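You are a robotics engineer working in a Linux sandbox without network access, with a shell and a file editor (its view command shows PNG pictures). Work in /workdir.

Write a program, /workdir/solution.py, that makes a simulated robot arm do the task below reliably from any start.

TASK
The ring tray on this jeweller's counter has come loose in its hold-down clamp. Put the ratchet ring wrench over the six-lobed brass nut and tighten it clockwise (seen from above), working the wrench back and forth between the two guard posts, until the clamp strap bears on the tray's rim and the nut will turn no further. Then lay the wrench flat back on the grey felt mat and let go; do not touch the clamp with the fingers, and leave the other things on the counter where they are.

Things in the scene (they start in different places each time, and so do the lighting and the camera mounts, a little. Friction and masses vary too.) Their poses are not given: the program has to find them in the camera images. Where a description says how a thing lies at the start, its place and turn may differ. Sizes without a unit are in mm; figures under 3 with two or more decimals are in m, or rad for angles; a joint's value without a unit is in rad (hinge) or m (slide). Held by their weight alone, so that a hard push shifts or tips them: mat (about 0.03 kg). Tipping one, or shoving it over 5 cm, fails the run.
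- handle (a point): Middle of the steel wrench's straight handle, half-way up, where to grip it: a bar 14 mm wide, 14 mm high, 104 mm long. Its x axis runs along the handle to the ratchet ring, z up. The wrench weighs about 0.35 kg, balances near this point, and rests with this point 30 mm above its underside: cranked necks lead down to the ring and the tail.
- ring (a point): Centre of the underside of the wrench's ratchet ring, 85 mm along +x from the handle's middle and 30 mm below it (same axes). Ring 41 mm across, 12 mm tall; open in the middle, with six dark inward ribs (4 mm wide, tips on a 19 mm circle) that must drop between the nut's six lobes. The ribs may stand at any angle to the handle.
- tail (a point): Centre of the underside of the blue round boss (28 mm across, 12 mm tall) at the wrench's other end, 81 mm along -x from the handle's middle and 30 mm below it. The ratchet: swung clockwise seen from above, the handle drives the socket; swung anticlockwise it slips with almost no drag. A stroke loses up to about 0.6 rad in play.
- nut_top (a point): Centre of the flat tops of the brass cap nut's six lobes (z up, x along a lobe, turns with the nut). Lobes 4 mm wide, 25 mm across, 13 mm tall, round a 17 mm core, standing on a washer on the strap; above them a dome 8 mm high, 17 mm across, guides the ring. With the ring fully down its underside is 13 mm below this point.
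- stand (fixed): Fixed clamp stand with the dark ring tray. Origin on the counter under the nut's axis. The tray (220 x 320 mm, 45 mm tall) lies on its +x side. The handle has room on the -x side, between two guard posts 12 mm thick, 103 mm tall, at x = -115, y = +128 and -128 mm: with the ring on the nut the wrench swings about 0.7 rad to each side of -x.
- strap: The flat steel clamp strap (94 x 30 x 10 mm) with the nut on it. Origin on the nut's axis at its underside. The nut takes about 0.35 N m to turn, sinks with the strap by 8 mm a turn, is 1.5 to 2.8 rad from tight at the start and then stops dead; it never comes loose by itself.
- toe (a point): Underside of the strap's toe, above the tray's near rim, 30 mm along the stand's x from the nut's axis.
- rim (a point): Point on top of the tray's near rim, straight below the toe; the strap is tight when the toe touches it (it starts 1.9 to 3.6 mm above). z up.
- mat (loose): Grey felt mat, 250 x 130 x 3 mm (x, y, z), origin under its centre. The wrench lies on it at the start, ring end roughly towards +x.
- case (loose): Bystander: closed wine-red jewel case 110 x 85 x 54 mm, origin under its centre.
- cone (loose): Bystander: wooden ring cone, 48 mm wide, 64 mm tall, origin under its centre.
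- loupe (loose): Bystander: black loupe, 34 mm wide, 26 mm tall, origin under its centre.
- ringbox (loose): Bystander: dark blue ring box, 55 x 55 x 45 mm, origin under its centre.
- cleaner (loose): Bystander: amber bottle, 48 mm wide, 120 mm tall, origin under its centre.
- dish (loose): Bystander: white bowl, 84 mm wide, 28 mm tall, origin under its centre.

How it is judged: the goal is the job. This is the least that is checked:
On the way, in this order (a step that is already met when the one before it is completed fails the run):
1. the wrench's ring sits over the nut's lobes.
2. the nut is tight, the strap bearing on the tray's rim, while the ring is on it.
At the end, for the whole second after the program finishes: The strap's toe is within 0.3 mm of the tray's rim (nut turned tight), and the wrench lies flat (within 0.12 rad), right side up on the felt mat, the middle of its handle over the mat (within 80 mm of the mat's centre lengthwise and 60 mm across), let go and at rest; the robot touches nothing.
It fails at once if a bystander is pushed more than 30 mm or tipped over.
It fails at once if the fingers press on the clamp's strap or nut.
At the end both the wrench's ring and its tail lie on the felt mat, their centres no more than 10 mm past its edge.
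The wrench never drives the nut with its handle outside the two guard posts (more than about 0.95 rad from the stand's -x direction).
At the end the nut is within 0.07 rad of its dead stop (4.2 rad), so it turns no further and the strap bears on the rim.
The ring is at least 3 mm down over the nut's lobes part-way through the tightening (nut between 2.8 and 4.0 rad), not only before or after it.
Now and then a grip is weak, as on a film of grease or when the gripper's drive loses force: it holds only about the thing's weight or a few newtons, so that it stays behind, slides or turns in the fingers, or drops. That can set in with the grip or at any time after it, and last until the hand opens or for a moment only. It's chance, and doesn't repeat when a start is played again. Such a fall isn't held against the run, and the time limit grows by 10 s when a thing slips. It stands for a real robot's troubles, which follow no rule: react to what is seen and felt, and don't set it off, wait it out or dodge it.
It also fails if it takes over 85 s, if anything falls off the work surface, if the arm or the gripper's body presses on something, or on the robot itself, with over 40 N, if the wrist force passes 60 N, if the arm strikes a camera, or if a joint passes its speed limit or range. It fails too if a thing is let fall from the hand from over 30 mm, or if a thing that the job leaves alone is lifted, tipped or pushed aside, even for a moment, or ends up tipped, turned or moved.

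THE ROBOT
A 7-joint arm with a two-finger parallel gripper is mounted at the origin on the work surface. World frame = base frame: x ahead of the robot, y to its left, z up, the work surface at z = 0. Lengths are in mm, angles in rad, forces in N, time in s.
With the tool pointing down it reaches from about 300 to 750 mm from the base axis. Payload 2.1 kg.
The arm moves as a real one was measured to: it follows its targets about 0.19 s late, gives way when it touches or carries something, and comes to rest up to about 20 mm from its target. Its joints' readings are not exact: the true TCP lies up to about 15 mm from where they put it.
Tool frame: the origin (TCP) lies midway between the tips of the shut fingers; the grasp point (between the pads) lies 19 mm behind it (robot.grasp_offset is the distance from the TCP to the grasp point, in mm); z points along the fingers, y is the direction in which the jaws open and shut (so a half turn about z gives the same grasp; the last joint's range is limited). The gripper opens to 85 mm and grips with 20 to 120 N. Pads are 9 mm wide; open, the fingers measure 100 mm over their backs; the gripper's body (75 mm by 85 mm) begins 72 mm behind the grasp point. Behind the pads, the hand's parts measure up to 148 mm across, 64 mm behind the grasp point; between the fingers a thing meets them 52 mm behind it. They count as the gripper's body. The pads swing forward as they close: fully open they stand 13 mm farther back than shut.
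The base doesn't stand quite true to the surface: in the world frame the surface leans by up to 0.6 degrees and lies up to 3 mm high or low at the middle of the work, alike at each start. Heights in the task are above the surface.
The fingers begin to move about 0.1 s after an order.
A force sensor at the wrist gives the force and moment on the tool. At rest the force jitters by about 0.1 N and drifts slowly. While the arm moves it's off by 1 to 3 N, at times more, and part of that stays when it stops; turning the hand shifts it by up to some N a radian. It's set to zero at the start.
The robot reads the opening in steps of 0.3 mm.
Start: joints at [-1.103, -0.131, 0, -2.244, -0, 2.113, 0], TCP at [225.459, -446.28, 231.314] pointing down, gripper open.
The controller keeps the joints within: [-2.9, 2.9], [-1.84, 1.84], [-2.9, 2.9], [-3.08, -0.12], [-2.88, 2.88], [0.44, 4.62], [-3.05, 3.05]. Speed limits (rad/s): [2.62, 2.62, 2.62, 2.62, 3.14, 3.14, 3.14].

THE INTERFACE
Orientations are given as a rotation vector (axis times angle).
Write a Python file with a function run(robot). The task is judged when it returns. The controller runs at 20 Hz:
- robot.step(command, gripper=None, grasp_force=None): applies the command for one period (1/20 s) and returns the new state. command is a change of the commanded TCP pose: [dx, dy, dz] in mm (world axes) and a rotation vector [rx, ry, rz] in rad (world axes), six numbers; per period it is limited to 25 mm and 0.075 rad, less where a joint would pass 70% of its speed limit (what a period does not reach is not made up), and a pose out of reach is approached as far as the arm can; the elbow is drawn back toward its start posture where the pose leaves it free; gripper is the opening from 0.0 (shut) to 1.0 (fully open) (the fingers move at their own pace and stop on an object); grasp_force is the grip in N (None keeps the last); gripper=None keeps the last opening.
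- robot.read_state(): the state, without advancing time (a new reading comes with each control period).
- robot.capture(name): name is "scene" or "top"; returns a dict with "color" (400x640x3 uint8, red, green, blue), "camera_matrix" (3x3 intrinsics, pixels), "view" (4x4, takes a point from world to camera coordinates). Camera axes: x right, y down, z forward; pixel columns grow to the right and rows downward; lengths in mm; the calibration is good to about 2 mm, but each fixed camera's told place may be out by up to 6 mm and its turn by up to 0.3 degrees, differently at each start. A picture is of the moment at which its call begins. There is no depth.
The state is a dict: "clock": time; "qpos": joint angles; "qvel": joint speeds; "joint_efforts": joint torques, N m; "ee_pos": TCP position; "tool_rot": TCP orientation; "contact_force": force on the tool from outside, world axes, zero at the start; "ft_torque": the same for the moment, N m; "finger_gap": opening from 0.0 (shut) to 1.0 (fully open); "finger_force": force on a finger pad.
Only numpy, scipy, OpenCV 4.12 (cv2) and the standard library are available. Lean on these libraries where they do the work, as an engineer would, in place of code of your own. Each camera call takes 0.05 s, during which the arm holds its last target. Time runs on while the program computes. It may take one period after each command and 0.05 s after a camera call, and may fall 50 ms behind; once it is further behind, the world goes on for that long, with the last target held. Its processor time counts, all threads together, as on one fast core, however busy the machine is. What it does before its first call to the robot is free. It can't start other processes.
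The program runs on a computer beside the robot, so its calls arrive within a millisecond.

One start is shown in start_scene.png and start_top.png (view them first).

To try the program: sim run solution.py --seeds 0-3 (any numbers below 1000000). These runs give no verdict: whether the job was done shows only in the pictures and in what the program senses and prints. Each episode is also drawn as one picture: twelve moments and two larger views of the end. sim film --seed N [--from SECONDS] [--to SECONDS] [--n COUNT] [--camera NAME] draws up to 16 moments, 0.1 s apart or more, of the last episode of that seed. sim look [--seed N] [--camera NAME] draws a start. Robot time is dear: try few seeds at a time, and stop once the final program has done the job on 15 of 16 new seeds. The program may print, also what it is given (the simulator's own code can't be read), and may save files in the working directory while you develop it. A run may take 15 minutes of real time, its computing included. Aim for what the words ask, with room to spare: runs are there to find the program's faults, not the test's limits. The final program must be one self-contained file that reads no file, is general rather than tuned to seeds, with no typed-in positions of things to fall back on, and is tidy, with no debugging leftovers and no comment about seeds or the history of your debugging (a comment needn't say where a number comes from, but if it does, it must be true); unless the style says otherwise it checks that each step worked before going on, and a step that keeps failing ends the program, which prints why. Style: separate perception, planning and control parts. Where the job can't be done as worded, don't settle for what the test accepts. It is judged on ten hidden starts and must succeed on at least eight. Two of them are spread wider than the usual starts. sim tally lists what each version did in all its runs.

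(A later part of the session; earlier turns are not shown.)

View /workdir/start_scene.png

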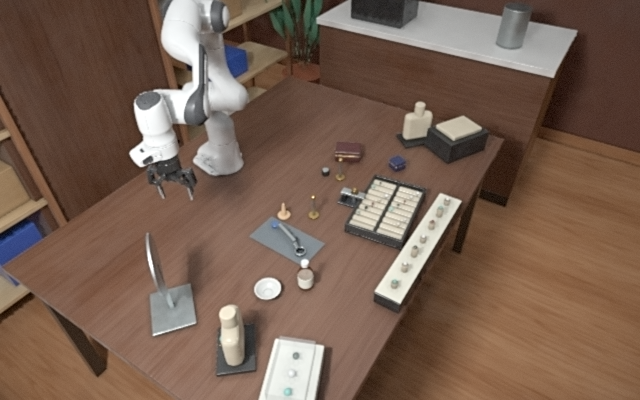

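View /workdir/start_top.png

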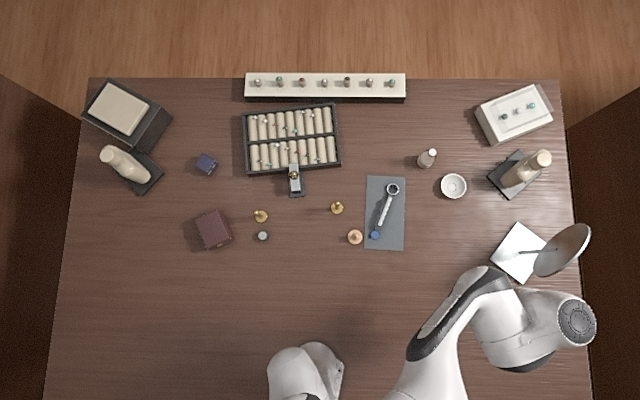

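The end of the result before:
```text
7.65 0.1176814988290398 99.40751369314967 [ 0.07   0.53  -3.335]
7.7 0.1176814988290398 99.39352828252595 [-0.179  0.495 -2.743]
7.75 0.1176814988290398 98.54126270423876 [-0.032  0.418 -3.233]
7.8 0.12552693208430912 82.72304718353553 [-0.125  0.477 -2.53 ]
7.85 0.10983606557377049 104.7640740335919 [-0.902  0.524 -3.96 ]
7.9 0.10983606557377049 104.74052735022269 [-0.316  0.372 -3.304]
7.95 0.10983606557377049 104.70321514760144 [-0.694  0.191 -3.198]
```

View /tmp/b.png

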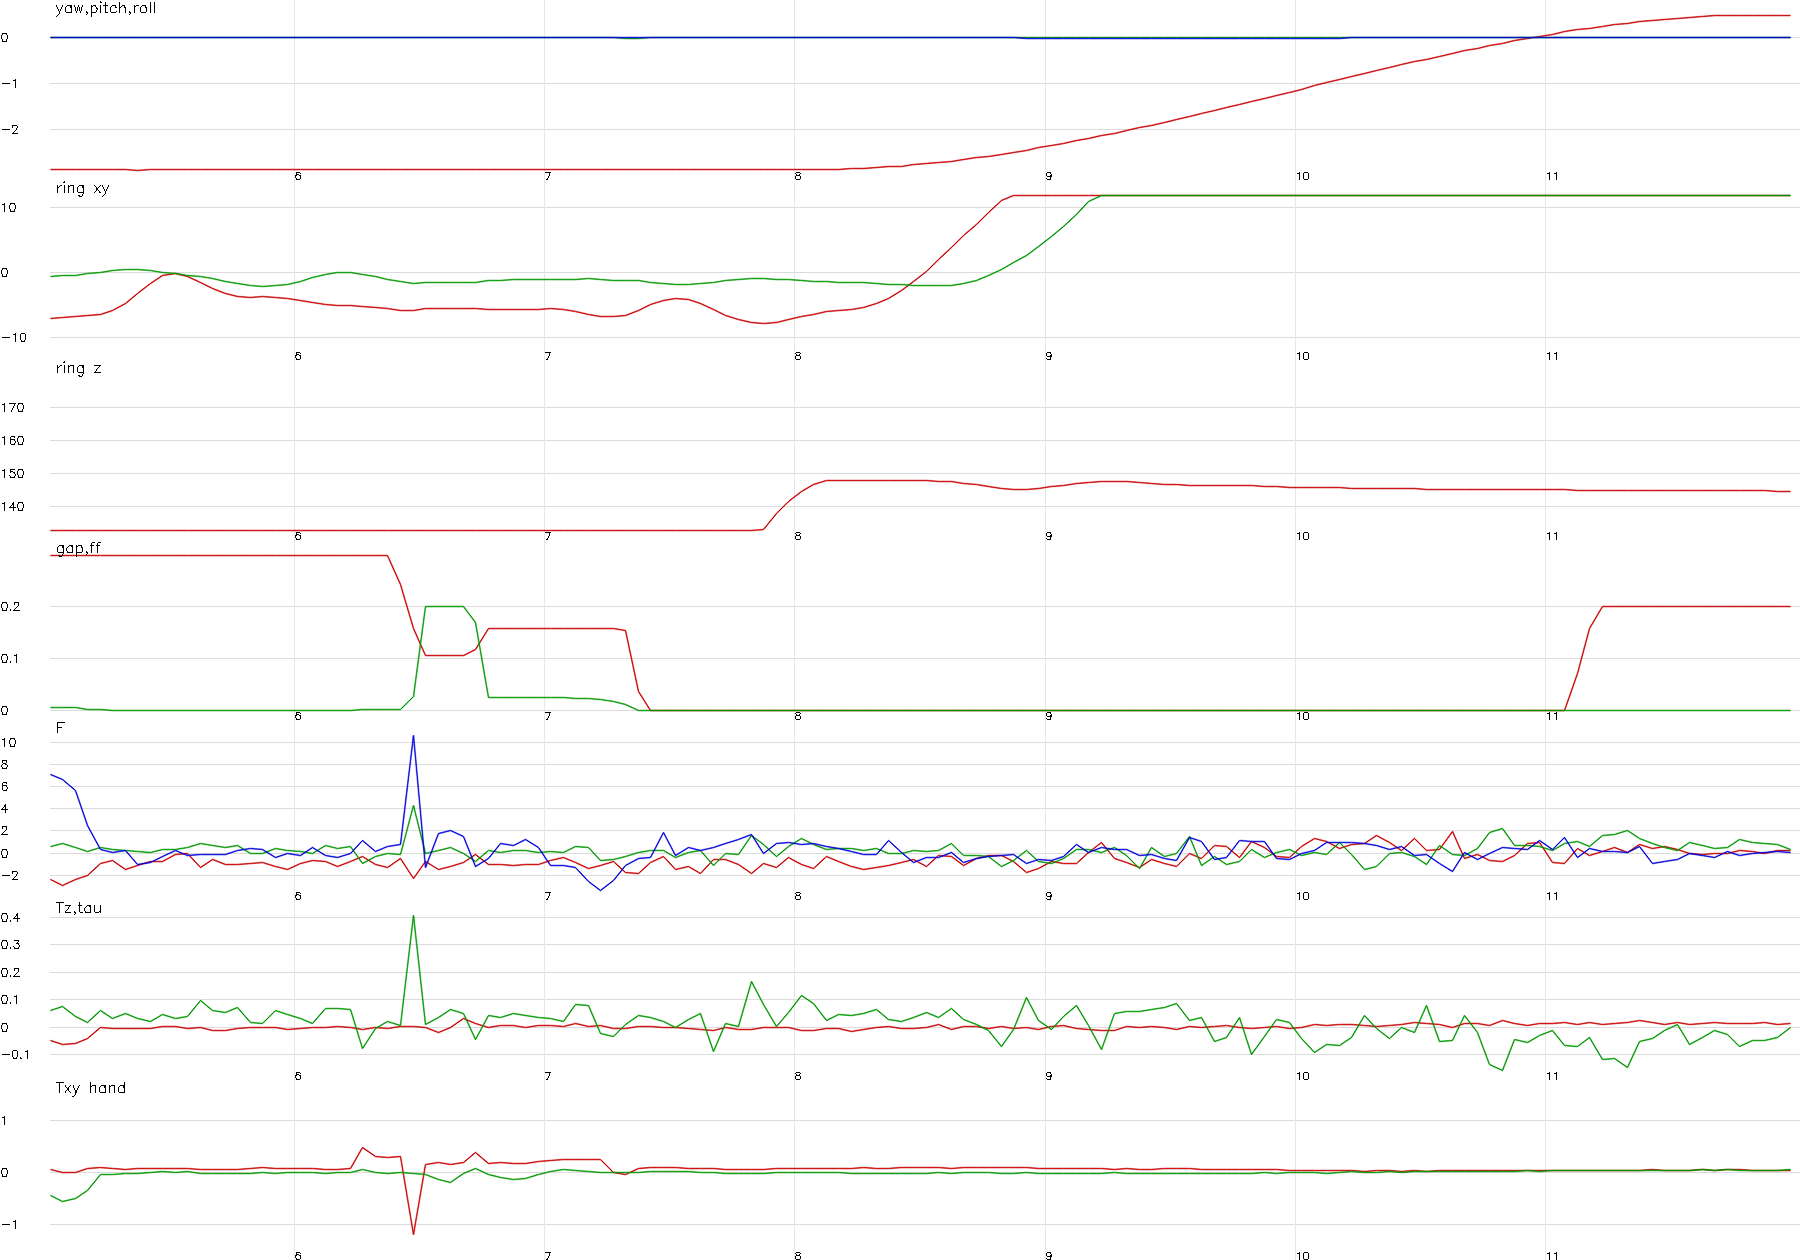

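```bash
cd /workdir/dev; python3 - <<'E'
from common import *
import sys; sys.path.insert(0,'/workdir')
import solution as S
from t2 import tri
log,pics=pickle.load(open('../data/run_220024116.pkl','rb'))
top=S.View([p[2] for p in pics[:3]]); st=S.find_stand(top); sh=S.scene_shift(S.View([p[2] for p in pics[3:6]]),st)
top=S.View([p[2] for p in pics[-4:-2]]); sc=S.View([p[2] for p in pics[-2:]],sh)
r,t=S.find_wrench_ends(top); t=top.at_height(t,25.); b=S.tails_near(sc,t,40)[0][1]; X=tri([top,sc],[t,b])[0]; print(X-st.nut, top.at_height(r,74.)-st.nut, S.rings_near(top,top.at_height(r,74.),10))
for p in (-.2,-.25,-.3): print(p,S.turn(0.1,p).apply(S.TAIL_MARK-S.RING)+[0,0,-13-1.5-20.5*np.sin(p)])
for f in ('219961665','219953836'):
  log,pics=pickle.load(open('../data/run_%s.pkl'%f,'rb'))
  print(np.percentile([l['finger_force'] for l in log if l['g']==0 and 8<l['clock']<35],[0,1,50,100]))
E
```

```text
[-155.506  -16.531  -61.081] [-0.35  -0.882  1.5  ] [(0.7631586790084839, array([634.197, -18.25 ,  74.   ]))]
-0.2 [-163.064  -16.361  -37.526]
-0.25 [-161.513  -16.205  -44.684]
-0.3 [-159.558  -16.009  -51.766]
[119.508 119.555 119.852 121.071]
[118.774 118.807 119.09  122.973]
```

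```bash
cd /workdir; python3 - <<'E'
s=open('solution.py').read()
def rep(a,b,new):
    global s
    i=s.index(a); j=s.index(b,i) if b else len(s); s=s[:i]+new+s[j:]
def sub(a,b):
    global s
    assert s.count(a)==1,(a,s.count(a)); s=s.replace(a,b)

sub('''TAIL_MARK = TAIL + 6 * UP
''','''TAIL_MARK = TAIL + 6 * UP
WRENCH_SPAN = RING[0] - TAIL[0]
WRENCH_WEIGHT = 3.4
HANGING_PITCH = -0.37                    # of a wrench left on the nut, with its tail on the counter
''')
sub('''DOME_HEIGHT = 8.0
''','''DOME_HEIGHT = 8.0
STRAP_CENTRE = np.array([-7.0, 0.0])     # in the stand's frame
STRAP_SIZE = np.array([94.0, 30.0])
''')
sub('''    span = RING[0] - TAIL[0]
''','')
sub("np.linalg.norm(ring - tail) / span","np.linalg.norm(ring - tail) / WRENCH_SPAN")
rep('def flat_wrench','def find_mat','''def flat_wrench(top, ends):
    """The pose of a wrench that lies on the mat."""
    base = MAT_TOP + HANDLE_HEIGHT
    return wrench_through(top.at_height(ends[0], base + RING_MARK[2]),
                          top.at_height(ends[1], base + TAIL_MARK[2]))


def hanging_wrench(stand, yaw):
    """The pose of a wrench left on the nut."""
    return pose_with(RING, stand.nut - 7 * UP, yaw, HANGING_PITCH)


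def ring_over_nut(top, ends, stand):
    return np.linalg.norm(top.at_height(ends[0], LOBE_TOP) - stand.nut) < 7


def fallen_wrench(top, scene, ends):
    """The pose of a wrench either end of which may be propped up on something.

    An end that the scene camera does not see raised is taken to be on the counter.
    """
    choices = []
    for end, mark, search in zip(ends, (RING_MARK, TAIL_MARK), (rings_near, tails_near)):
        low = top.at_height(end, HANDLE_HEIGHT + mark[2])
        found = search(scene, top.at_height(end, 55.0), 85)
        crossings = [(score, *_cross(top.eye, end, scene.eye, point)) for score, point in found]
        choices.append([(0.6, low)] + [(score / found[0][0], point if point[2] > low[2] + 10 else low)
                                       for score, point, miss in crossings if miss < 8 and point[2] > -5])
    _, ring, tail = max(((a + b - abs(np.linalg.norm(ring - tail) - WRENCH_SPAN) / 15, ring, tail)
                         for a, ring in choices[0] for b, tail in choices[1]), key=lambda c: c[0])
    return wrench_through(ring, tail)


def _cross(eye, point, other_eye, other_point):
    """The point of one line of sight nearest to another line, and the gap between the two."""
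    rays = np.column_stack([point - eye, other_eye - other_point])
    lengths = np.linalg.lstsq(rays, other_eye - eye, rcond=None)[0]
    return eye + rays[:, 0] * lengths[0], np.linalg.norm(rays @ lengths - (other_eye - eye))


''')
sub('''def find_mat(top, wrench):
    """The mat's pose: the rectangle round the wrench that is greyest against the wooden counter."""
    patch = Patch(top, np.r_[wrench[:2], MAT_TOP], 240, 3.0)''','''def find_mat(top, place):
    """The mat's pose, or None: the rectangle round a place on it that is greyest against the wood."""
    patch = Patch(top, np.r_[place[:2], MAT_TOP], 240, 3.0)''')
sub('''    if score < 0.55:
        raise Failure("the mat is not to be seen under the wrench")
    return mat
''','''    return mat if score > 0.55 else None
''')
sub('''    AHEAD, DEPTH, PITCH = 4, 5, 6

''','''
''')
sub('''    @property
    def depth(self):
        return self.state[self.DEPTH]

    @property
    def pitch(self):
        return self.state[self.PITCH]
''','''    @property
    def grip(self):
        """The handle's middle ahead of and above the TCP, and the wrench's pitch in the hand."""
        return self.state[4:]

    @property
    def pitch(self):
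        return self.state[6]
''')
sub("[20.0, 1.5, 0.015]","[20.0, 2.0, 0.03]")
sub('''        self.drift([3.0, 3.0, 3.0])

    def drift(self, spread):
        """Allow for the readings' error being different in another part of the workspace."""
        self.cov[:3, :3] += np.diag(np.square(spread))
''','''        self.cov[:3, :3] += np.eye(3) * 3.0 ** 2       # the error differs from place to place
''')
rep('def see_held_wrench','# ------------------------------------------------------------------------------------ planning','''def see_held_wrench(scene, reading, hold):
    """Find the ends of the held wrench, even if it has slipped, as sightings for Hold.correct."""
    tails = tails_near(scene, hold.in_world(reading, TAIL_MARK), 90)
    for _, tail in tails[:2]:
        trial = hold.loosened()
        trial.correct(scene, reading, [(TAIL_MARK, tail)], 0.4)
        plane = turn(*trial.wrench(reading)[3:])
        for _, ring in rings_near(scene, trial.in_world(reading, RING_MARK), 30, plane):
            sightings = [(TAIL_MARK, tail), (RING_MARK, ring)]
            trial = hold.loosened()
            if trial.correct(scene, reading, sightings, 0.4) < 1.5 and abs(trial.grip[0]) < 50:
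                return sightings
    return [(TAIL_MARK, tail) for _, tail in tails[:1]]


def tail_astray(scene, reading, hold):
    """How many pixels the tail is from where the hold puts it; 0 if it is hidden."""
    due = hold.in_world(reading, TAIL_MARK)
    return min((np.linalg.norm(scene.project(tail) - scene.project(due))
                for _, tail in tails_near(scene, due, 70)[:2]), default=0.0)


''')
rep('GRIP_DEPTH = 19.0','def show_pose','''PERIOD = 0.05
GRIP_DEPTH = 19.0        # of the handle's middle behind the fingertips
CARRY_HEIGHT = 135.0     # of the wrench's underside: above the posts and the bottle
SWING = 0.6              # to each side; the tail would meet a post at 0.72
SEAT_ANGLE = 0.5
WRIST_RANGE = 2.95       # of the hand's yaw about the direction in which the arm reaches out
MAX_LEAN = 0.25          # of the hand, to match or make up for the wrench's pitch
SEAT_TRIES = [(0, 0), (5, 0), (-5, 0), (0, 5), (0, -5)]      # where to aim, about the nut as seen


def reachable_yaw(position, yaw):
    """The nearest yaw that the last joint allows; the jaws turn the wrench through the rest."""
    outward = heading(position)
    return outward + np.clip(wrap(yaw - outward), -WRIST_RANGE, WRIST_RANGE)


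def lean(pitch):
    return np.clip(pitch, -MAX_LEAN, MAX_LEAN)


def grasp_pose(wrench, hold, along=0.0):
    """The hand's pose for gripping the handle, `along` ahead of its balance point."""
    place = point_of(wrench, [along, 0.0, 0.0]) - hold.offset
    return pose_with(GRIP_DEPTH * UP, place, reachable_yaw(place, wrench[3]), lean(wrench[4]))


def grip_places(wrench, stand):
    """The places along the handle at which the fingers keep well clear of the clamp's strap."""
    places = []
    for along in (0.0, -16.0, 16.0, -34.0, 34.0):
        jaws = point_of(wrench, [[along, side, 0.0] for side in np.linspace(-32, 32, 9)])
        jaws = turn(stand.yaw).inv().apply(jaws - stand.nut)[:, :2]
        if np.all(np.max(np.abs(jaws - STRAP_CENTRE) - STRAP_SIZE / 2, axis=1) > 13):
            places.append(along)
    return places


def fit_for_work(hold):
    """Whether the wrench sits in the hand well enough to be used on the nut."""
    ahead, depth, pitch = hold.grip
    return abs(ahead) < 22 and 9 < depth < 28 and abs(pitch) < MAX_LEAN


def carry_pose(hold, local, at, yaw):
    """The hand's pose that brings the wrench's point `local` to `at`, as level as may be."""
    return pose_with(hold.in_hand(local), at - hold.offset, yaw, lean(-hold.pitch))


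def with_clearance(hold, pose, height):
    """That pose of the hand, moved up or down to bring the wrench's lower end to a height."""
    lowest = point_of(pose, hold.in_hand([RING, TAIL]))[:, 2].min() + hold.offset[2]
    return pose + np.r_[0, 0, height - lowest, 0, 0]


def lookout_pose(hand):
    """Swung aside and up, so that both cameras see the place where the hand was."""
    outward = heading(hand)
    aside = outward + (0.9 if outward < -0.3 else -0.9)
    return np.array([380 * np.cos(aside), 380 * np.sin(aside), 230.0, hand[3] + aside - outward, 0.0])


''')
sub('''    lean = np.arctan2(sight[0], -sight[2]) + 0.15
    return carry_pose(hold, RING, ring, yaw, hold.pitch - lean)
''','''    pitch = -np.arctan2(sight[0], -sight[2]) - 0.12
    return with_clearance(hold, pose_with(hold.in_hand(RING), ring - hold.offset, yaw, pitch), 118.0)
''')
sub('''    return bool(np.all(np.abs(ends[:, :2]) < MAT_SIZE / 2 - 5))''','''    return bool(np.all(np.abs(ends[:, :2]) < MAT_SIZE / 2 - 5))''')
sub('def lies_on_mat(','def over_mat(')
rep('# ------------------------------------------------------------------------------------- control',None,'''# ------------------------------------------------------------------------------------- control

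POINT_DOWN = Rotation.from_rotvec([np.pi, 0.0, 0.0])     # the tool's frame in the hand's
WIDE, NARROW = 0.75, 0.55        # openings of the gripper
TIP_SETBACK = 6.0                # how far the fingertips stand behind the TCP at the wide opening
FIRM, LIGHT = 120.0, 20.0        # grips
BUMP_FORCE = 30.0
TRIM_LIMIT = np.repeat([35.0, 0.12], 3)
ALL_AXES, NO_AXES = np.ones(6), np.zeros(6)


class Arm:
    """Makes the hand follow poses, trimming out the arm's friction and sag, and watches the grip."""

    def __init__(self, robot):
        self.robot = robot
        self.state = robot.read_state()
        self.forces = deque([self.state["contact_force"]], maxlen=20)
        self.moments = deque([self.state["ft_torque"]], maxlen=20)
        self.sent = self.reading()
        self.target = np.r_[self.sent[0], self.sent[1].as_euler("ZYX")[:2]]
        self.recent = deque([self.target] * 6, maxlen=6)
        self.trim = np.zeros(6)
        self.opening, self.grip = WIDE, FIRM
        self.carrying = False
        self.weak_periods = 0

    def reading(self):
        return np.array(self.state["ee_pos"]), Rotation.from_rotvec(self.state["tool_rot"]) * POINT_DOWN.inv()

    def yaw(self):
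        return self.target[3] + wrap(self.reading()[1].as_euler("ZYX")[0] - self.target[3])

    def force(self, periods):
        return np.mean(list(self.forces)[-periods:], axis=0)

    def moment(self, periods):
        return np.mean(list(self.moments)[-periods:], axis=0)

    def capture(self, camera, count):
        """Frames of a camera, and the reading that goes with the first of them."""
        self.state = self.robot.read_state()
        return [self.robot.capture(camera) for _ in range(count)], self.reading()

    def _error(self):
        """The hand's lag behind where the recent targets should have brought it by now."""
        due = np.mean(list(self.recent)[:-1], axis=0)
        position, rotation = self.reading()
        return np.r_[due[:3] - position, (turn(*due[3:]) * rotation.inv()).as_rotvec()]

    def tick(self, target, servo=ALL_AXES):
        """One period towards a pose. Along the axes not under servo the arm stays compliant."""
        error = self._error() * servo
        pace = np.linalg.norm((target - self.recent[0]) * [1, 1, 1, 100, 100]) / (6 * PERIOD)
        self.trim = np.clip(self.trim + 0.2 * error / (1 + (pace / 40) ** 2), -TRIM_LIMIT, TRIM_LIMIT)
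        correction = self.trim + 0.6 * error
        move = target[:3] + correction[:3] - self.sent[0]
        spin = (Rotation.from_rotvec(correction[3:]) * turn(*target[3:]) * self.sent[1].inv()).as_rotvec()
        move /= max(1.0, np.linalg.norm(move) / 20)
        spin /= max(1.0, np.linalg.norm(spin) / 0.074)
        self.sent = self.sent[0] + move, Rotation.from_rotvec(spin) * self.sent[1]
        self.target = np.array(target)
        self.recent.append(self.target)
        self.state = self.robot.step(np.r_[move, spin], self.opening, self.grip)
        self.forces.append(self.state["contact_force"])
        self.moments.append(self.state["ft_torque"])
        if self.carrying:
            self._watch_grip()

    def _watch_grip(self):
        if self.state["finger_gap"] < 0.04:
            self.carrying = False
            raise Setback("the wrench slipped out of the fingers")
        self.weak_periods = 0 if self._grips_fully() else self.weak_periods + 1
        if self.weak_periods == 4 and self.grip == FIRM:
            raise Setback("the grip has gone weak")

    def _grips_fully(self):
        return self.state["finger_force"] > 0.7 * self.grip

    def stay(self, seconds, servo=ALL_AXES):
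        for _ in range(round(seconds / PERIOD)):
            self.tick(self.target, servo)

    def take_stock(self):
        """Make the place where the hand has ended up its target, without moving it."""
        position = self.reading()[0]
        self.trim[:3] = self.sent[0] - position
        self.target = np.r_[position, self.target[3:]]
        self.recent.extend([self.target] * 6)

    def move(self, goal, speed=180.0):
        for pose in path(self.target, goal, speed):
            self.tick(pose)
            if np.linalg.norm(self.force(2)) > BUMP_FORCE:
                self.take_stock()
                self.trim[:3] = 0.0
                raise Setback("the hand ran into something")

    def move_to_height(self, height, speed):
        self.move(np.r_[self.target[:2], height, self.target[3:]], speed)

    def rise_to(self, height):
        if height > self.target[2] + 1:
            self.move_to_height(height, 130.0)

    def settle(self, tolerance, patience):
        self.stay(0.35)
        for _ in range(round(patience / PERIOD)):
            if np.linalg.norm(self._error()[:3]) < tolerance and np.abs(self.state["qvel"][3:]).max() < 0.03:
                return
            self.tick(self.target)

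    def feel_down(self, travel, speed, push, free):
        """Go down until the upward force is `push` above `free`; tells whether that came about."""
        for _ in range(round(travel / speed / PERIOD)):
            height = self.state["ee_pos"][2]
            self.tick(self.target - np.r_[0, 0, speed * PERIOD, 0, 0])
            stalled = height - self.state["ee_pos"][2] < 0.5 * speed * PERIOD
            if self.force(2)[2] - free > (push if stalled else push + 5):
                self.take_stock()
                return True
        return False

    def close(self):
        """Grip, and tell whether something of the handle's width is held firmly."""
        self.opening, self.grip = 0.0, FIRM
        self.stay(0.8, NO_AXES)
        self.take_stock()
        self.weak_periods = 0
        self.carrying = bool(0.05 < self.state["finger_gap"] < 0.22 and self._grips_fully())
        return self.carrying

    def release(self, opening):
        self.carrying = False
        for self.opening in np.linspace(self.state["finger_gap"], opening, 8)[1:]:
            self.tick(self.target, NO_AXES)
        self.stay(0.2, NO_AXES)
        self.take_stock()


class RingOnNut:
    """Works the wrench about its ring, which is pressed lightly down and gives way to the nut."""
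    PRESS = 3.0
    DRIVE_TORQUE = 0.2
    STALL_TORQUE = 0.85

    def __init__(self, arm, hold, free_force, free_moment):
        self.arm, self.hold = arm, hold
        self.free_force, self.free_moment = free_force, free_moment
        self.lever = hold.in_hand(RING)
        self.centre = point_of(arm.target, self.lever)
        self.pitch = lean(-hold.pitch)
        self.fully_down = False

    def load(self, periods):
        return self.arm.force(periods) - self.free_force

    def torque(self, periods):
        """The nut's resistance to clockwise turning."""
        lever = self.arm.reading()[1].apply(self.lever) / 1000
        return (self.arm.moment(periods) - self.free_moment - np.cross(lever, self.load(periods)))[2]

    def height(self):
        """Of the ring's underside over the tops of the lobes, were the hold rigid."""
        return self.hold.in_world(self.arm.reading(), RING)[2] - LOBE_TOP

    def note_depth(self):
        self.fully_down = self.height() < 2 - LOBE_HEIGHT

    def tick(self, yaw, rise=None, touching=True):
        load = self.load(2)
        if touching:
            self.centre[:2] += np.clip(0.15 * load[:2], -0.8, 0.8)
        if rise is None:
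            too_deep = self.height() < -LOBE_HEIGHT - 10
            rise = np.clip(0.25 * (load[2] - self.PRESS), 0.0 if too_deep else -0.8, 1.0)
        self.centre[2] += rise
        pitch = self.arm.target[4] + np.clip(self.pitch - self.arm.target[4], -0.015, 0.015)
        servo = np.array([0, 0, 0, 1, 1, 0] if touching else [1, 1, 0, 1, 1, 1])
        self.arm.tick(pose_with(self.lever, self.centre, yaw, pitch), servo)

    def lower(self):
        """Let the ring down until it rests on something."""
        heights = deque(maxlen=8)
        touching = False
        for _ in range(round(5 / PERIOD)):
            touching = touching or (self.load(3)[2] > 1.5 and self.height() < DOME_HEIGHT + 6)
            self.tick(self.arm.target[3], touching=touching)
            heights.append(self.height())
            if touching and self.load(5)[2] > 0.7 * self.PRESS and np.ptp(heights) < 0.7:
                return

    def tilt(self, pitch):
        """Bring the wrench to a pitch, turning it about the ring."""
        self.pitch = lean(pitch - self.hold.pitch)
        for _ in range(round(abs(self.pitch - self.arm.target[4]) / 0.015) + 6):
            self.tick(self.arm.target[3])

    def swing(self, yaw, rate):
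        for angle in sweep(self.arm.target[3], yaw, rate):
            self.tick(angle)

    def drive(self, yaw, rate):
        """A clockwise stroke. Returns whether it stalled, and through what angle the nut resisted."""
        resisted = 0.0
        for angle in np.r_[sweep(self.arm.target[3], yaw, rate), [yaw] * 3]:
            before = self.arm.yaw()
            self.tick(angle)
            if self.torque(3) > self.DRIVE_TORQUE:
                resisted += before - self.arm.yaw()
            if self.torque(2) > self.STALL_TORQUE:
                return True, resisted
        return False, resisted

    def lift(self):
        """Draw the ring off the nut, rocking it if it binds; tells whether it came free."""
        yaw = self.arm.target[3]
        for i in range(round(5 / PERIOD)):
            if self.height() > DOME_HEIGHT + 6:
                self.arm.take_stock()
                return True
            binds = self.load(2)[2] < -8
            self.tick(yaw + 0.06 * binds * np.sin(i / 2), rise=0.0 if binds else 1.6)
        return False


# ----------------------------------------------------------------------------------------- job

class Job:
    """The steps of the task. Each checks its result; a setback leads to a fresh grip."""
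    MAX_SETBACKS = 6

    def __init__(self, robot):
        self.arm = Arm(robot)
        self.hold = Hold()
        self.shift = (0.0, 0.0)
        top, _ = self.look("top", 3)
        self.eye = top.eye
        self.stand = find_stand(top)
        self.shift = scene_shift(self.look("scene", 3)[0], self.stand)
        ends = find_wrench_ends(top)
        if ends is None:
            raise Failure("the wrench is not to be seen")
        self.wrench = flat_wrench(top, ends)     # where it rests; None while held or not known
        self.mat = find_mat(top, self.wrench)
        if self.mat is None:
            raise Failure("the mat is not to be seen under the wrench")
        self.hanging = False                     # whether it rests on the nut
        self.ring = None                         # the RingOnNut, while the held wrench is on the nut
        self.tight = False

    def say(self, text):
        print(f"{self.arm.state['clock']:5.1f} s  {text}")

    def look(self, camera, count):
        frames, reading = self.arm.capture(camera, count)
        return View(frames, self.shift if camera == "scene" else (0.0, 0.0)), reading

    def do(self):
        for _ in range(self.MAX_SETBACKS + 1):
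            try:
                return self.carry_on()
            except Setback as setback:
                self.say(f"setback: {setback}")
        raise Failure("too many setbacks")

    def carry_on(self):
        """Take the job from whatever state it is in to its end."""
        if self.arm.carrying:
            if self.ring and self.ring.fully_down:
                self.hang_on_nut()
            else:
                self.put_on_mat()
        if self.wrench is None:
            self.locate()
        if self.tight and self.lies_on_mat():
            return
        self.pick_up()
        if not self.tight:
            if not self.ring:
                self.seat()
            self.tighten()
        self.put_on_mat()
        self.locate()
        if not self.lies_on_mat():
            raise Setback("the wrench does not lie on the mat")

    def lies_on_mat(self):
        return over_mat(self.wrench, self.mat) and abs(self.wrench[4]) < 0.12

    def locate(self):
        """Take the empty hand out of the way and find the wrench."""
        arm = self.arm
        self.ring = None
        if arm.opening == 0.0:
            arm.release(NARROW)
        arm.rise_to(CARRY_HEIGHT + 20)
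        arm.move(lookout_pose(arm.target), 260)
        arm.stay(0.2)
        top, _ = self.look("top", 2)
        ends = find_wrench_ends(top)
        if ends is None:
            raise Failure("the wrench is out of sight or has fallen on its side")
        mat = find_mat(top, self.mat)
        self.mat = self.mat if mat is None else mat
        self.wrench = flat_wrench(top, ends)
        self.hanging = ring_over_nut(top, ends, self.stand)
        if self.hanging:
            self.wrench = hanging_wrench(self.stand, heading(self.stand.nut - ends[1]))
        elif not over_mat(self.wrench, self.mat):
            self.wrench = fallen_wrench(top, self.look("scene", 2)[0], ends)

    def pick_up(self):
        arm, hold, wrench = self.arm, self.hold, self.wrench
        self.wrench = None
        if self.hanging:
            self.reach_for(wrench, [0.0])
        elif over_mat(wrench, self.mat):
            self.reach_on_mat(wrench)
        else:
            self.reach_for(wrench, grip_places(wrench, self.stand))
        free_force, free_moment = arm.force(4) - WRENCH_WEIGHT * UP, arm.moment(4)
        grasp = arm.target
        if not arm.close():
            self.say("the grip is weak or empty; closing again")
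            arm.release(NARROW)
            arm.move(grasp, 60)
            if not arm.close():
                raise Setback("the fingers got no firm hold of the handle")
        hold.grasped(arm.reading(), wrench)
        self.say("holding the wrench")
        if self.hanging:
            self.hanging = False
            self.ring = RingOnNut(arm, hold, free_force, free_moment)
            self.ring.tilt(0.0)
            self.ring.note_depth()

    def hover_over(self, grasp, opening):
        """Bring the open hand above a grasp, unless it is about the handle already."""
        arm = self.arm
        arm.opening = opening
        if np.linalg.norm((grasp - arm.target)[:2]) > 20:
            arm.rise_to(CARRY_HEIGHT)
            arm.move(np.r_[grasp[:2], CARRY_HEIGHT + 15, grasp[3:]], 220)

    def reach_on_mat(self, wrench):
        """Touch the mat with the fingertips to learn its height, then rise to the handle."""
        arm, hold = self.arm, self.hold
        grasp = grasp_pose(wrench, hold)
        self.hover_over(grasp, WIDE)
        arm.move(grasp + np.r_[0, 0, 14, 0, 0], 130)
        arm.settle(3.0, 0.3)
        if not arm.feel_down(70, 30, 3.5, arm.force(5)[2]):
            raise Setback("the fingers did not find the mat")
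        height = arm.target[2] + TIP_SETBACK
        if height > MAT_TOP + 24:
            raise Setback("a finger came down on something other than the mat")
        hold.touched(height, MAT_TOP)
        arm.move(grasp_pose(wrench, hold), 60)
        arm.settle(2.0, 0.4)

    def reach_for(self, wrench, places):
        """Feel down to the handle of a wrench that is off the mat, at the first unobstructed place."""
        arm = self.arm
        for along in places:
            grasp = grasp_pose(wrench, self.hold, along)
            self.hover_over(grasp, NARROW)
            start = min(max(arm.target[2], grasp[2]), grasp[2] + 55)
            arm.move(np.r_[grasp[:2], start, grasp[3:]], 130)
            arm.settle(2.0, 0.6)
            blocked = arm.feel_down(start - grasp[2], 35, 3.0, arm.force(5)[2])
            if not blocked or arm.target[2] < grasp[2] + 7:
                arm.settle(2.0, 0.3)
                return
            arm.move_to_height(arm.target[2] + 20, 80)
        raise Failure("the fingers cannot get round the wrench's handle where it lies")

    def check_hold(self):
        """Bring the hold up to date from the scene camera; returns how many ends it saw."""
        scene, reading = self.look("scene", 2)
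        sightings = see_held_wrench(scene, reading, self.hold)
        if sightings:
            moved = self.hold.loosened()
            moved.correct(scene, reading, sightings, 0.5)
            if np.any(np.abs(moved.grip - self.hold.grip) > [12, 10, 0.1]):
                self.say("the wrench has shifted in the fingers")
                self.hold = moved
            else:
                self.hold.correct(scene, reading, sightings, 0.5)
        return len(sightings)

    def rise_clear(self):
        """Lift the held wrench, off the nut if it is on it, to the carrying height."""
        if self.ring:
            if not self.ring.lift():
                raise Setback("the ring binds on the nut")
            self.ring = None
        self.arm.rise_to(with_clearance(self.hold, self.arm.target, CARRY_HEIGHT)[2])

    def measure_hold(self, yaw):
        """Above the nut, show the wrench to the scene camera and its ring to the top camera."""
        arm = self.arm
        self.rise_clear()
        arm.move(carry_pose(self.hold, RING, np.r_[self.stand.nut[:2], CARRY_HEIGHT], yaw))
        arm.settle(5.0, 0.3)
        ends_seen = self.check_hold()
        if not fit_for_work(self.hold):
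            raise Setback("the wrench sits badly in the fingers")
        arm.move(show_pose(self.hold, self.stand, self.eye))
        arm.settle(5.0, 0.5)
        top, reading = self.look("top", 2)
        rings = rings_near(top, self.hold.in_world(reading, RING_MARK), 12 if ends_seen == 2 else 25,
                           turn(*self.hold.wrench(reading)[3:]))
        if rings:
            self.hold.correct(top, reading, [(RING_MARK, rings[0][1])], 0.25)
        elif ends_seen < 2:
            raise Setback("neither camera sees the ring in the hand")

    def seat(self):
        """Put the ring over the nut's dome, down onto or between the lobes."""
        arm = self.arm
        yaw = self.stand.yaw + SEAT_ANGLE
        self.measure_hold(yaw)
        for aim in SEAT_TRIES:
            nut = self.stand.nut + np.r_[aim, 0.0]
            arm.move(carry_pose(self.hold, RING, nut + 26 * UP, yaw))
            arm.settle(4.0, 0.4)
            self.check_hold()
            if not fit_for_work(self.hold):
                raise Setback("the wrench sits badly in the fingers")
            arm.move(carry_pose(self.hold, RING, nut + 16 * UP, yaw))
            arm.settle(1.5, 0.6)
            self.ring = RingOnNut(arm, self.hold, arm.force(6), arm.moment(6))
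            self.ring.lower()
            self.check_on_nut()
            if self.ring.height() < DOME_HEIGHT / 2:
                self.say("the ring is over the nut")
                return
            self.say("the ring sits on the dome")
            self.ring.lift()
            self.ring = None
        raise Setback("the ring does not go over the dome")

    def check_on_nut(self):
        scene, reading = self.look("scene", 1)
        if tail_astray(scene, reading, self.hold) > 3.0:
            raise Setback("the wrench has shifted in the fingers")
        self.ring.note_depth()

    def tighten(self):
        """Stroke until the nut has stalled the wrench twice, the second time without turning."""
        arm, ring, middle = self.arm, self.ring, self.stand.yaw
        stalled_before, idle = False, 0
        if arm.target[3] < middle + 0.3:
            ring.swing(middle + SWING, 1.0)
        for _ in range(9):
            stalled, resisted = ring.drive(middle - SWING, 0.55)
            self.say(f"stroke: the nut resisted through {resisted:.2f} rad" + ", then stalled it" * stalled)
            if stalled and stalled_before and resisted < 0.35:
                self.tight = True
                ring.swing(max(arm.yaw() + 0.2, middle), 0.8)
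                self.check_on_nut()
                return
            stalled_before = stalled
            idle = idle + 1 if resisted < 0.1 and not stalled else 0
            if idle == 3:
                ring.fully_down = False
                raise Setback("the ribs do not take hold of the nut")
            ring.swing(max(middle + 0.1, arm.target[3]), 1.0)
            self.check_on_nut()
            ring.swing(middle + SWING, 1.0)
        raise Failure("the nut does not come to a stop")

    def hang_on_nut(self):
        """Let the wrench down to hang on the nut and let go of it, for a fresh grip."""
        self.ring.tilt(HANGING_PITCH)
        self.arm.release(NARROW)
        self.ring, self.hanging = None, True
        self.wrench = hanging_wrench(self.stand, self.arm.yaw())

    def put_on_mat(self):
        """Lay the held wrench on the mat and let go."""
        arm = self.arm
        if self.ring or not over_mat(self.hold.wrench(arm.reading()), self.mat):
            self.rise_clear()
            self.check_hold()
            place = carry_pose(self.hold, (RING + TAIL) / 2, self.mat[:3], self.mat[3])
            arm.move(with_clearance(self.hold, place, CARRY_HEIGHT))
        arm.stay(0.15)
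        clearance = 20 if self.check_hold() else 60
        now = self.hold.wrench(arm.reading())
        place = carry_pose(self.hold, np.zeros(3), now[:3], arm.target[3])
        arm.move(with_clearance(self.hold, place, clearance), 130)
        arm.settle(3.0, 0.2)
        free = arm.force(5)[2]
        if not arm.feel_down(clearance + 30, 30, 2.5, free):
            raise Failure("the wrench does not come to rest on the mat")
        arm.grip = LIGHT         # so that it turns flat in the fingers if one end touched first
        arm.feel_down(60, 25, WRENCH_WEIGHT + 4, free)
        arm.release(NARROW)
        self.say("the wrench is laid down")


def run(robot):
    try:
        job = Job(robot)
        job.do()
        job.say("done: the nut is tight and the wrench lies on the mat")
    except Failure as failure:
        print(f"gave up: {failure}")
''')
open('solution.py','w').write(s)
E
cat >> dev/wrap.py <<'E'
def spy():
    J=S.Job; R=S.RingOnNut
    o=J.check_hold
    def ch(self):
        b=self.hold.state.copy(); n=o(self); print('        hold',n,self.hold.state); return n
    J.check_hold=ch
    o2=S.tail_astray
    def ta(sc,rd,h):
        v=o2(sc,rd,h); print('        astray %.1f  h %.1f'%(v,h.in_world(rd,S.RING)[2]-S.LOBE_TOP)); return v
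    S.tail_astray=ta
    o3=S.Hold.correct
    def co(self,view,rd,si,blur):
        if blur==0.25: print('        top innov',si[0][1]-self.in_world(rd,S.RING_MARK))
        return o3(self,view,rd,si,blur)
    S.Hold.correct=co
    o4=J.seat
    def se(self):
        o4(self); print('        landed',self.hold.in_world(self.arm.reading(),S.RING)-self.stand.nut)
    J.seat=se
    o5=J.locate
    def lo(self):
        o5(self); print('        located',self.wrench,self.hanging,'mat',self.mat[[0,1,3]])
    J.locate=lo
spy()
E
sim run dev/wrap.py --seeds 0-5
```

```text
seed 0: ran (49.8 s, 0.3 s of it while the program computed)
  peaks (forces smoothed over 0.04 s; joint_speed as a share of its limit): {'wrist_N': 9.56, 'joint_speed': 0.4}
  printed:
      9.5 s  holding the wrench
            hold 2 [-1.971  3.682 -8.753 -0.001 -1.394 19.271  0.01 ]
            hold 2 [-1.881  3.279 -8.564 -0.002 -1.3   19.334  0.013]
            astray 0.3  h -1.0
     20.1 s  the ring is over the nut
            landed [ 0.864 -0.1   -0.989]
     22.5 s  stroke: the nut resisted through 0.00 rad
            astray 0.3  h -2.7
     26.7 s  stroke: the nut resisted through 0.84 rad
            astray 0.2  h -14.3
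     30.9 s  stroke: the nut resisted through 0.73 rad
            astray 0.2  h -15.0
     34.5 s  stroke: the nut resisted through 0.44 rad, then stalled it
            astray 0.7  h -17.8
     37.2 s  stroke: the nut resisted through 0.15 rad, then stalled it
            astray 0.3  h -14.5
            hold 2 [-1.527  5.473 -8.36  -0.002 -2.579 19.392  0.015]
            hold 2 [-3.124  3.968 -8.832 -0.002 -0.253 19.252  0.018]
     45.1 s  the wrench is laid down
            located [441.322 396.744  32.946  -0.151  -0.001] False mat [444.301 403.987  -0.171]
     48.2 s  done: the nut is tight and the wrench lies on the mat
    data/run_220397013.pkl
seed 1: ran (52.24 s, 0.24 s of it while the program computed)
  peaks (forces smoothed over 0.04 s; joint_speed as a share of its limit): {'wrist_N': 10.74, 'joint_speed': 0.6}
  printed:
      6.8 s  holding the wrench
            hold 2 [-6.999  4.836 -5.687 -0.001 -5.321 18.73   0.007]
            hold 2 [-7.405  5.782 -6.037 -0.002 -5.42  18.622  0.009]
            astray 0.4  h 9.4
     17.3 s  the ring sits on the dome
            hold 2 [-7.557  6.085 -6.173 -0.002 -5.475 18.581  0.008]
            astray 1.4  h -10.2
     23.0 s  the ring is over the nut
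            landed [  4.299  -3.973 -10.192]
     25.4 s  stroke: the nut resisted through 0.86 rad
            astray 0.3  h -10.6
     29.6 s  stroke: the nut resisted through 0.71 rad
            astray 0.3  h -11.4
     33.8 s  stroke: the nut resisted through 0.71 rad
            astray 0.3  h -12.5
     37.5 s  stroke: the nut resisted through 0.47 rad, then stalled it
            astray 0.3  h -13.8
     40.3 s  stroke: the nut resisted through 0.18 rad, then stalled it
            astray 0.2  h -13.7
            hold 2 [-7.323  7.867 -6.167 -0.002 -6.49  18.582  0.011]
            hold 2 [-7.329  8.716 -6.996 -0.003 -6.052 18.308  0.01 ]
     47.7 s  the wrench is laid down
            located [ 482.846 -211.854   32.964    0.163   -0.   ] False mat [ 489.894 -219.752    0.149]
     50.7 s  done: the nut is tight and the wrench lies on the mat
    data/run_220401457.pkl
seed 2: ran (44.37 s, 0.32 s of it while the program computed)
  peaks (forces smoothed over 0.04 s; joint_speed as a share of its limit): {'wrist_N': 10.76, 'joint_speed': 0.55}
  printed:
      7.4 s  holding the wrench
            hold 2 [ 0.105 -0.788 -7.005 -0.001  0.504 18.767  0.017]
            top innov [1.137 2.859 0.728]
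            hold 2 [ 0.383  0.879 -5.894  0.006  0.812 17.269  0.03 ]
            astray 0.4  h -14.8
     19.8 s  the ring is over the nut
            landed [  0.505  -0.545 -14.807]
     22.2 s  stroke: the nut resisted through 0.77 rad
            astray 0.8  h -14.4
     26.4 s  stroke: the nut resisted through 0.71 rad
            astray 0.9  h -15.6
     30.0 s  stroke: the nut resisted through 0.41 rad, then stalled it
            astray 0.7  h -18.4
     32.7 s  stroke: the nut resisted through 0.15 rad, then stalled it
            astray 0.8  h -17.2
            hold 2 [ 0.479  0.863 -5.141  0.006  0.493 17.29   0.034]
            hold 2 [ 1.374  1.327 -5.456  0.006 -0.283 17.446  0.034]
     39.8 s  the wrench is laid down
            located [ 485.229 -223.75    32.969   -0.106   -0.   ] False mat [ 490.676 -226.217   -0.131]
     42.8 s  done: the nut is tight and the wrench lies on the mat
    data/run_220393429.pkl
seed 3: ran (50.64 s, 0.29 s of it while the program computed)
  peaks (forces smoothed over 0.04 s; joint_speed as a share of its limit): {'wrist_N': 11.11, 'joint_speed': 0.56}
  printed:
      7.3 s  holding the wrench
            hold 2 [-5.547 -2.73  -7.764 -0.002 -4.413 16.909  0.014]
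            top innov [1.269 1.71  0.712]
            hold 2 [-5.299 -1.953 -6.433  0.002 -3.909 15.756  0.024]
            astray 0.1  h -0.4
     18.9 s  the ring is over the nut
            landed [ 0.997 -0.371 -0.407]
     21.3 s  stroke: the nut resisted through 0.44 rad
            astray 0.7  h -12.3
     25.5 s  stroke: the nut resisted through 0.79 rad
            astray 0.6  h -14.2
     29.7 s  stroke: the nut resisted through 0.73 rad
            astray 0.8  h -14.9
     33.9 s  stroke: the nut resisted through 0.72 rad
            astray 0.8  h -15.9
     36.8 s  stroke: the nut resisted through 0.18 rad, then stalled it
            astray 0.8  h -16.2
     39.1 s  stroke: the nut resisted through 0.15 rad, then stalled it
            astray 0.8  h -16.3
            hold 2 [-4.674 -1.704 -5.608  0.002 -4.687 16.151  0.022]
            hold 2 [-3.327 -0.426 -6.625 -0.002 -5.857 16.525  0.021]
     46.2 s  the wrench is laid down
            located [ 483.29  -204.493   32.974    0.051   -0.   ] False mat [ 488.466 -204.676    0.029]
     49.1 s  done: the nut is tight and the wrench lies on the mat
    data/run_220398167.pkl
seed 4: ran (49.38 s, 0.28 s of it while the program computed)
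  peaks (forces smoothed over 0.04 s; joint_speed as a share of its limit): {'wrist_N': 10.12, 'joint_speed': 0.39}
  printed:
      8.8 s  holding the wrench
            hold 2 [-0.754  3.66  -8.849  0.    -0.276 18.894  0.003]
            top innov [ 0.929 -0.705  0.296]
            hold 2 [-0.45   2.844 -7.953 -0.     0.144 18.987  0.007]
            astray 0.2  h -2.5
     19.8 s  the ring is over the nut
            landed [ 1.82  -0.245 -2.479]
     22.2 s  stroke: the nut resisted through 0.00 rad
            astray 1.5  h -9.5
     26.4 s  stroke: the nut resisted through 0.77 rad
            astray 1.3  h -15.7
     30.6 s  stroke: the nut resisted through 0.74 rad
            astray 1.3  h -16.5
     34.1 s  stroke: the nut resisted through 0.44 rad, then stalled it
            astray 1.6  h -20.0
     36.8 s  stroke: the nut resisted through 0.20 rad, then stalled it
            astray 0.9  h -17.7
            hold 2 [ 4.115  4.016 -7.303  0.003 -4.53  19.237  0.01 ]
            hold 2 [-7.739  0.571 -7.211 -0.     7.103 18.772  0.006]
     44.7 s  the wrench is laid down
            located [460.793 366.425  32.986  -0.056  -0.   ] False mat [466.266 376.252  -0.091]
     47.8 s  done: the nut is tight and the wrench lies on the mat
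    data/run_220458268.pkl
seed 5: ran (52.89 s, 0.29 s of it while the program computed)
  peaks (forces smoothed over 0.04 s; joint_speed as a share of its limit): {'wrist_N': 10.18, 'joint_speed': 0.38}
  printed:
      8.8 s  holding the wrench
            hold 2 [-3.731  3.074 -8.189  0.     2.695 19.436 -0.001]
            hold 2 [-4.065  2.934 -7.918  0.     2.778 19.529  0.002]
            astray 0.1  h 0.3
     18.5 s  the ring is over the nut
            landed [ 0.951 -1.171  0.283]
     20.9 s  stroke: the nut resisted through 0.44 rad
            astray 0.6  h -13.8
     25.1 s  stroke: the nut resisted through 0.73 rad
            astray 0.6  h -13.5
     29.3 s  stroke: the nut resisted through 0.73 rad
            astray 0.5  h -14.8
     33.5 s  stroke: the nut resisted through 0.73 rad
            astray 0.6  h -15.3
     37.1 s  stroke: the nut resisted through 0.44 rad, then stalled it
            astray 0.8  h -16.6
     39.8 s  stroke: the nut resisted through 0.18 rad, then stalled it
            astray 0.4  h -14.3
            hold 2 [ 0.765  5.1   -6.672  0.001 -2.448 19.897  0.004]
            hold 2 [-13.117   2.831 -10.115   0.002  10.104  18.844   0.007]
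     48.1 s  the wrench is laid down
            located [521.34  322.865  32.951  -0.085  -0.001] False mat [526.523 333.167  -0.091]
     51.3 s  done: the nut is tight and the wrench lies on the mat
    data/run_220469835.pkl
seed 0 drawn, picture: /workdir/pics/film_34_0.png
seed 1 drawn, picture: /workdir/pics/film_34_1.png
seed 2 drawn, picture: /workdir/pics/film_34_2.png
seed 3 drawn, picture: /workdir/pics/film_34_3.png
seed 4 drawn, picture: /workdir/pics/film_34_4.png
seed 5 drawn, picture: /workdir/pics/film_34_5.png
6 run
```

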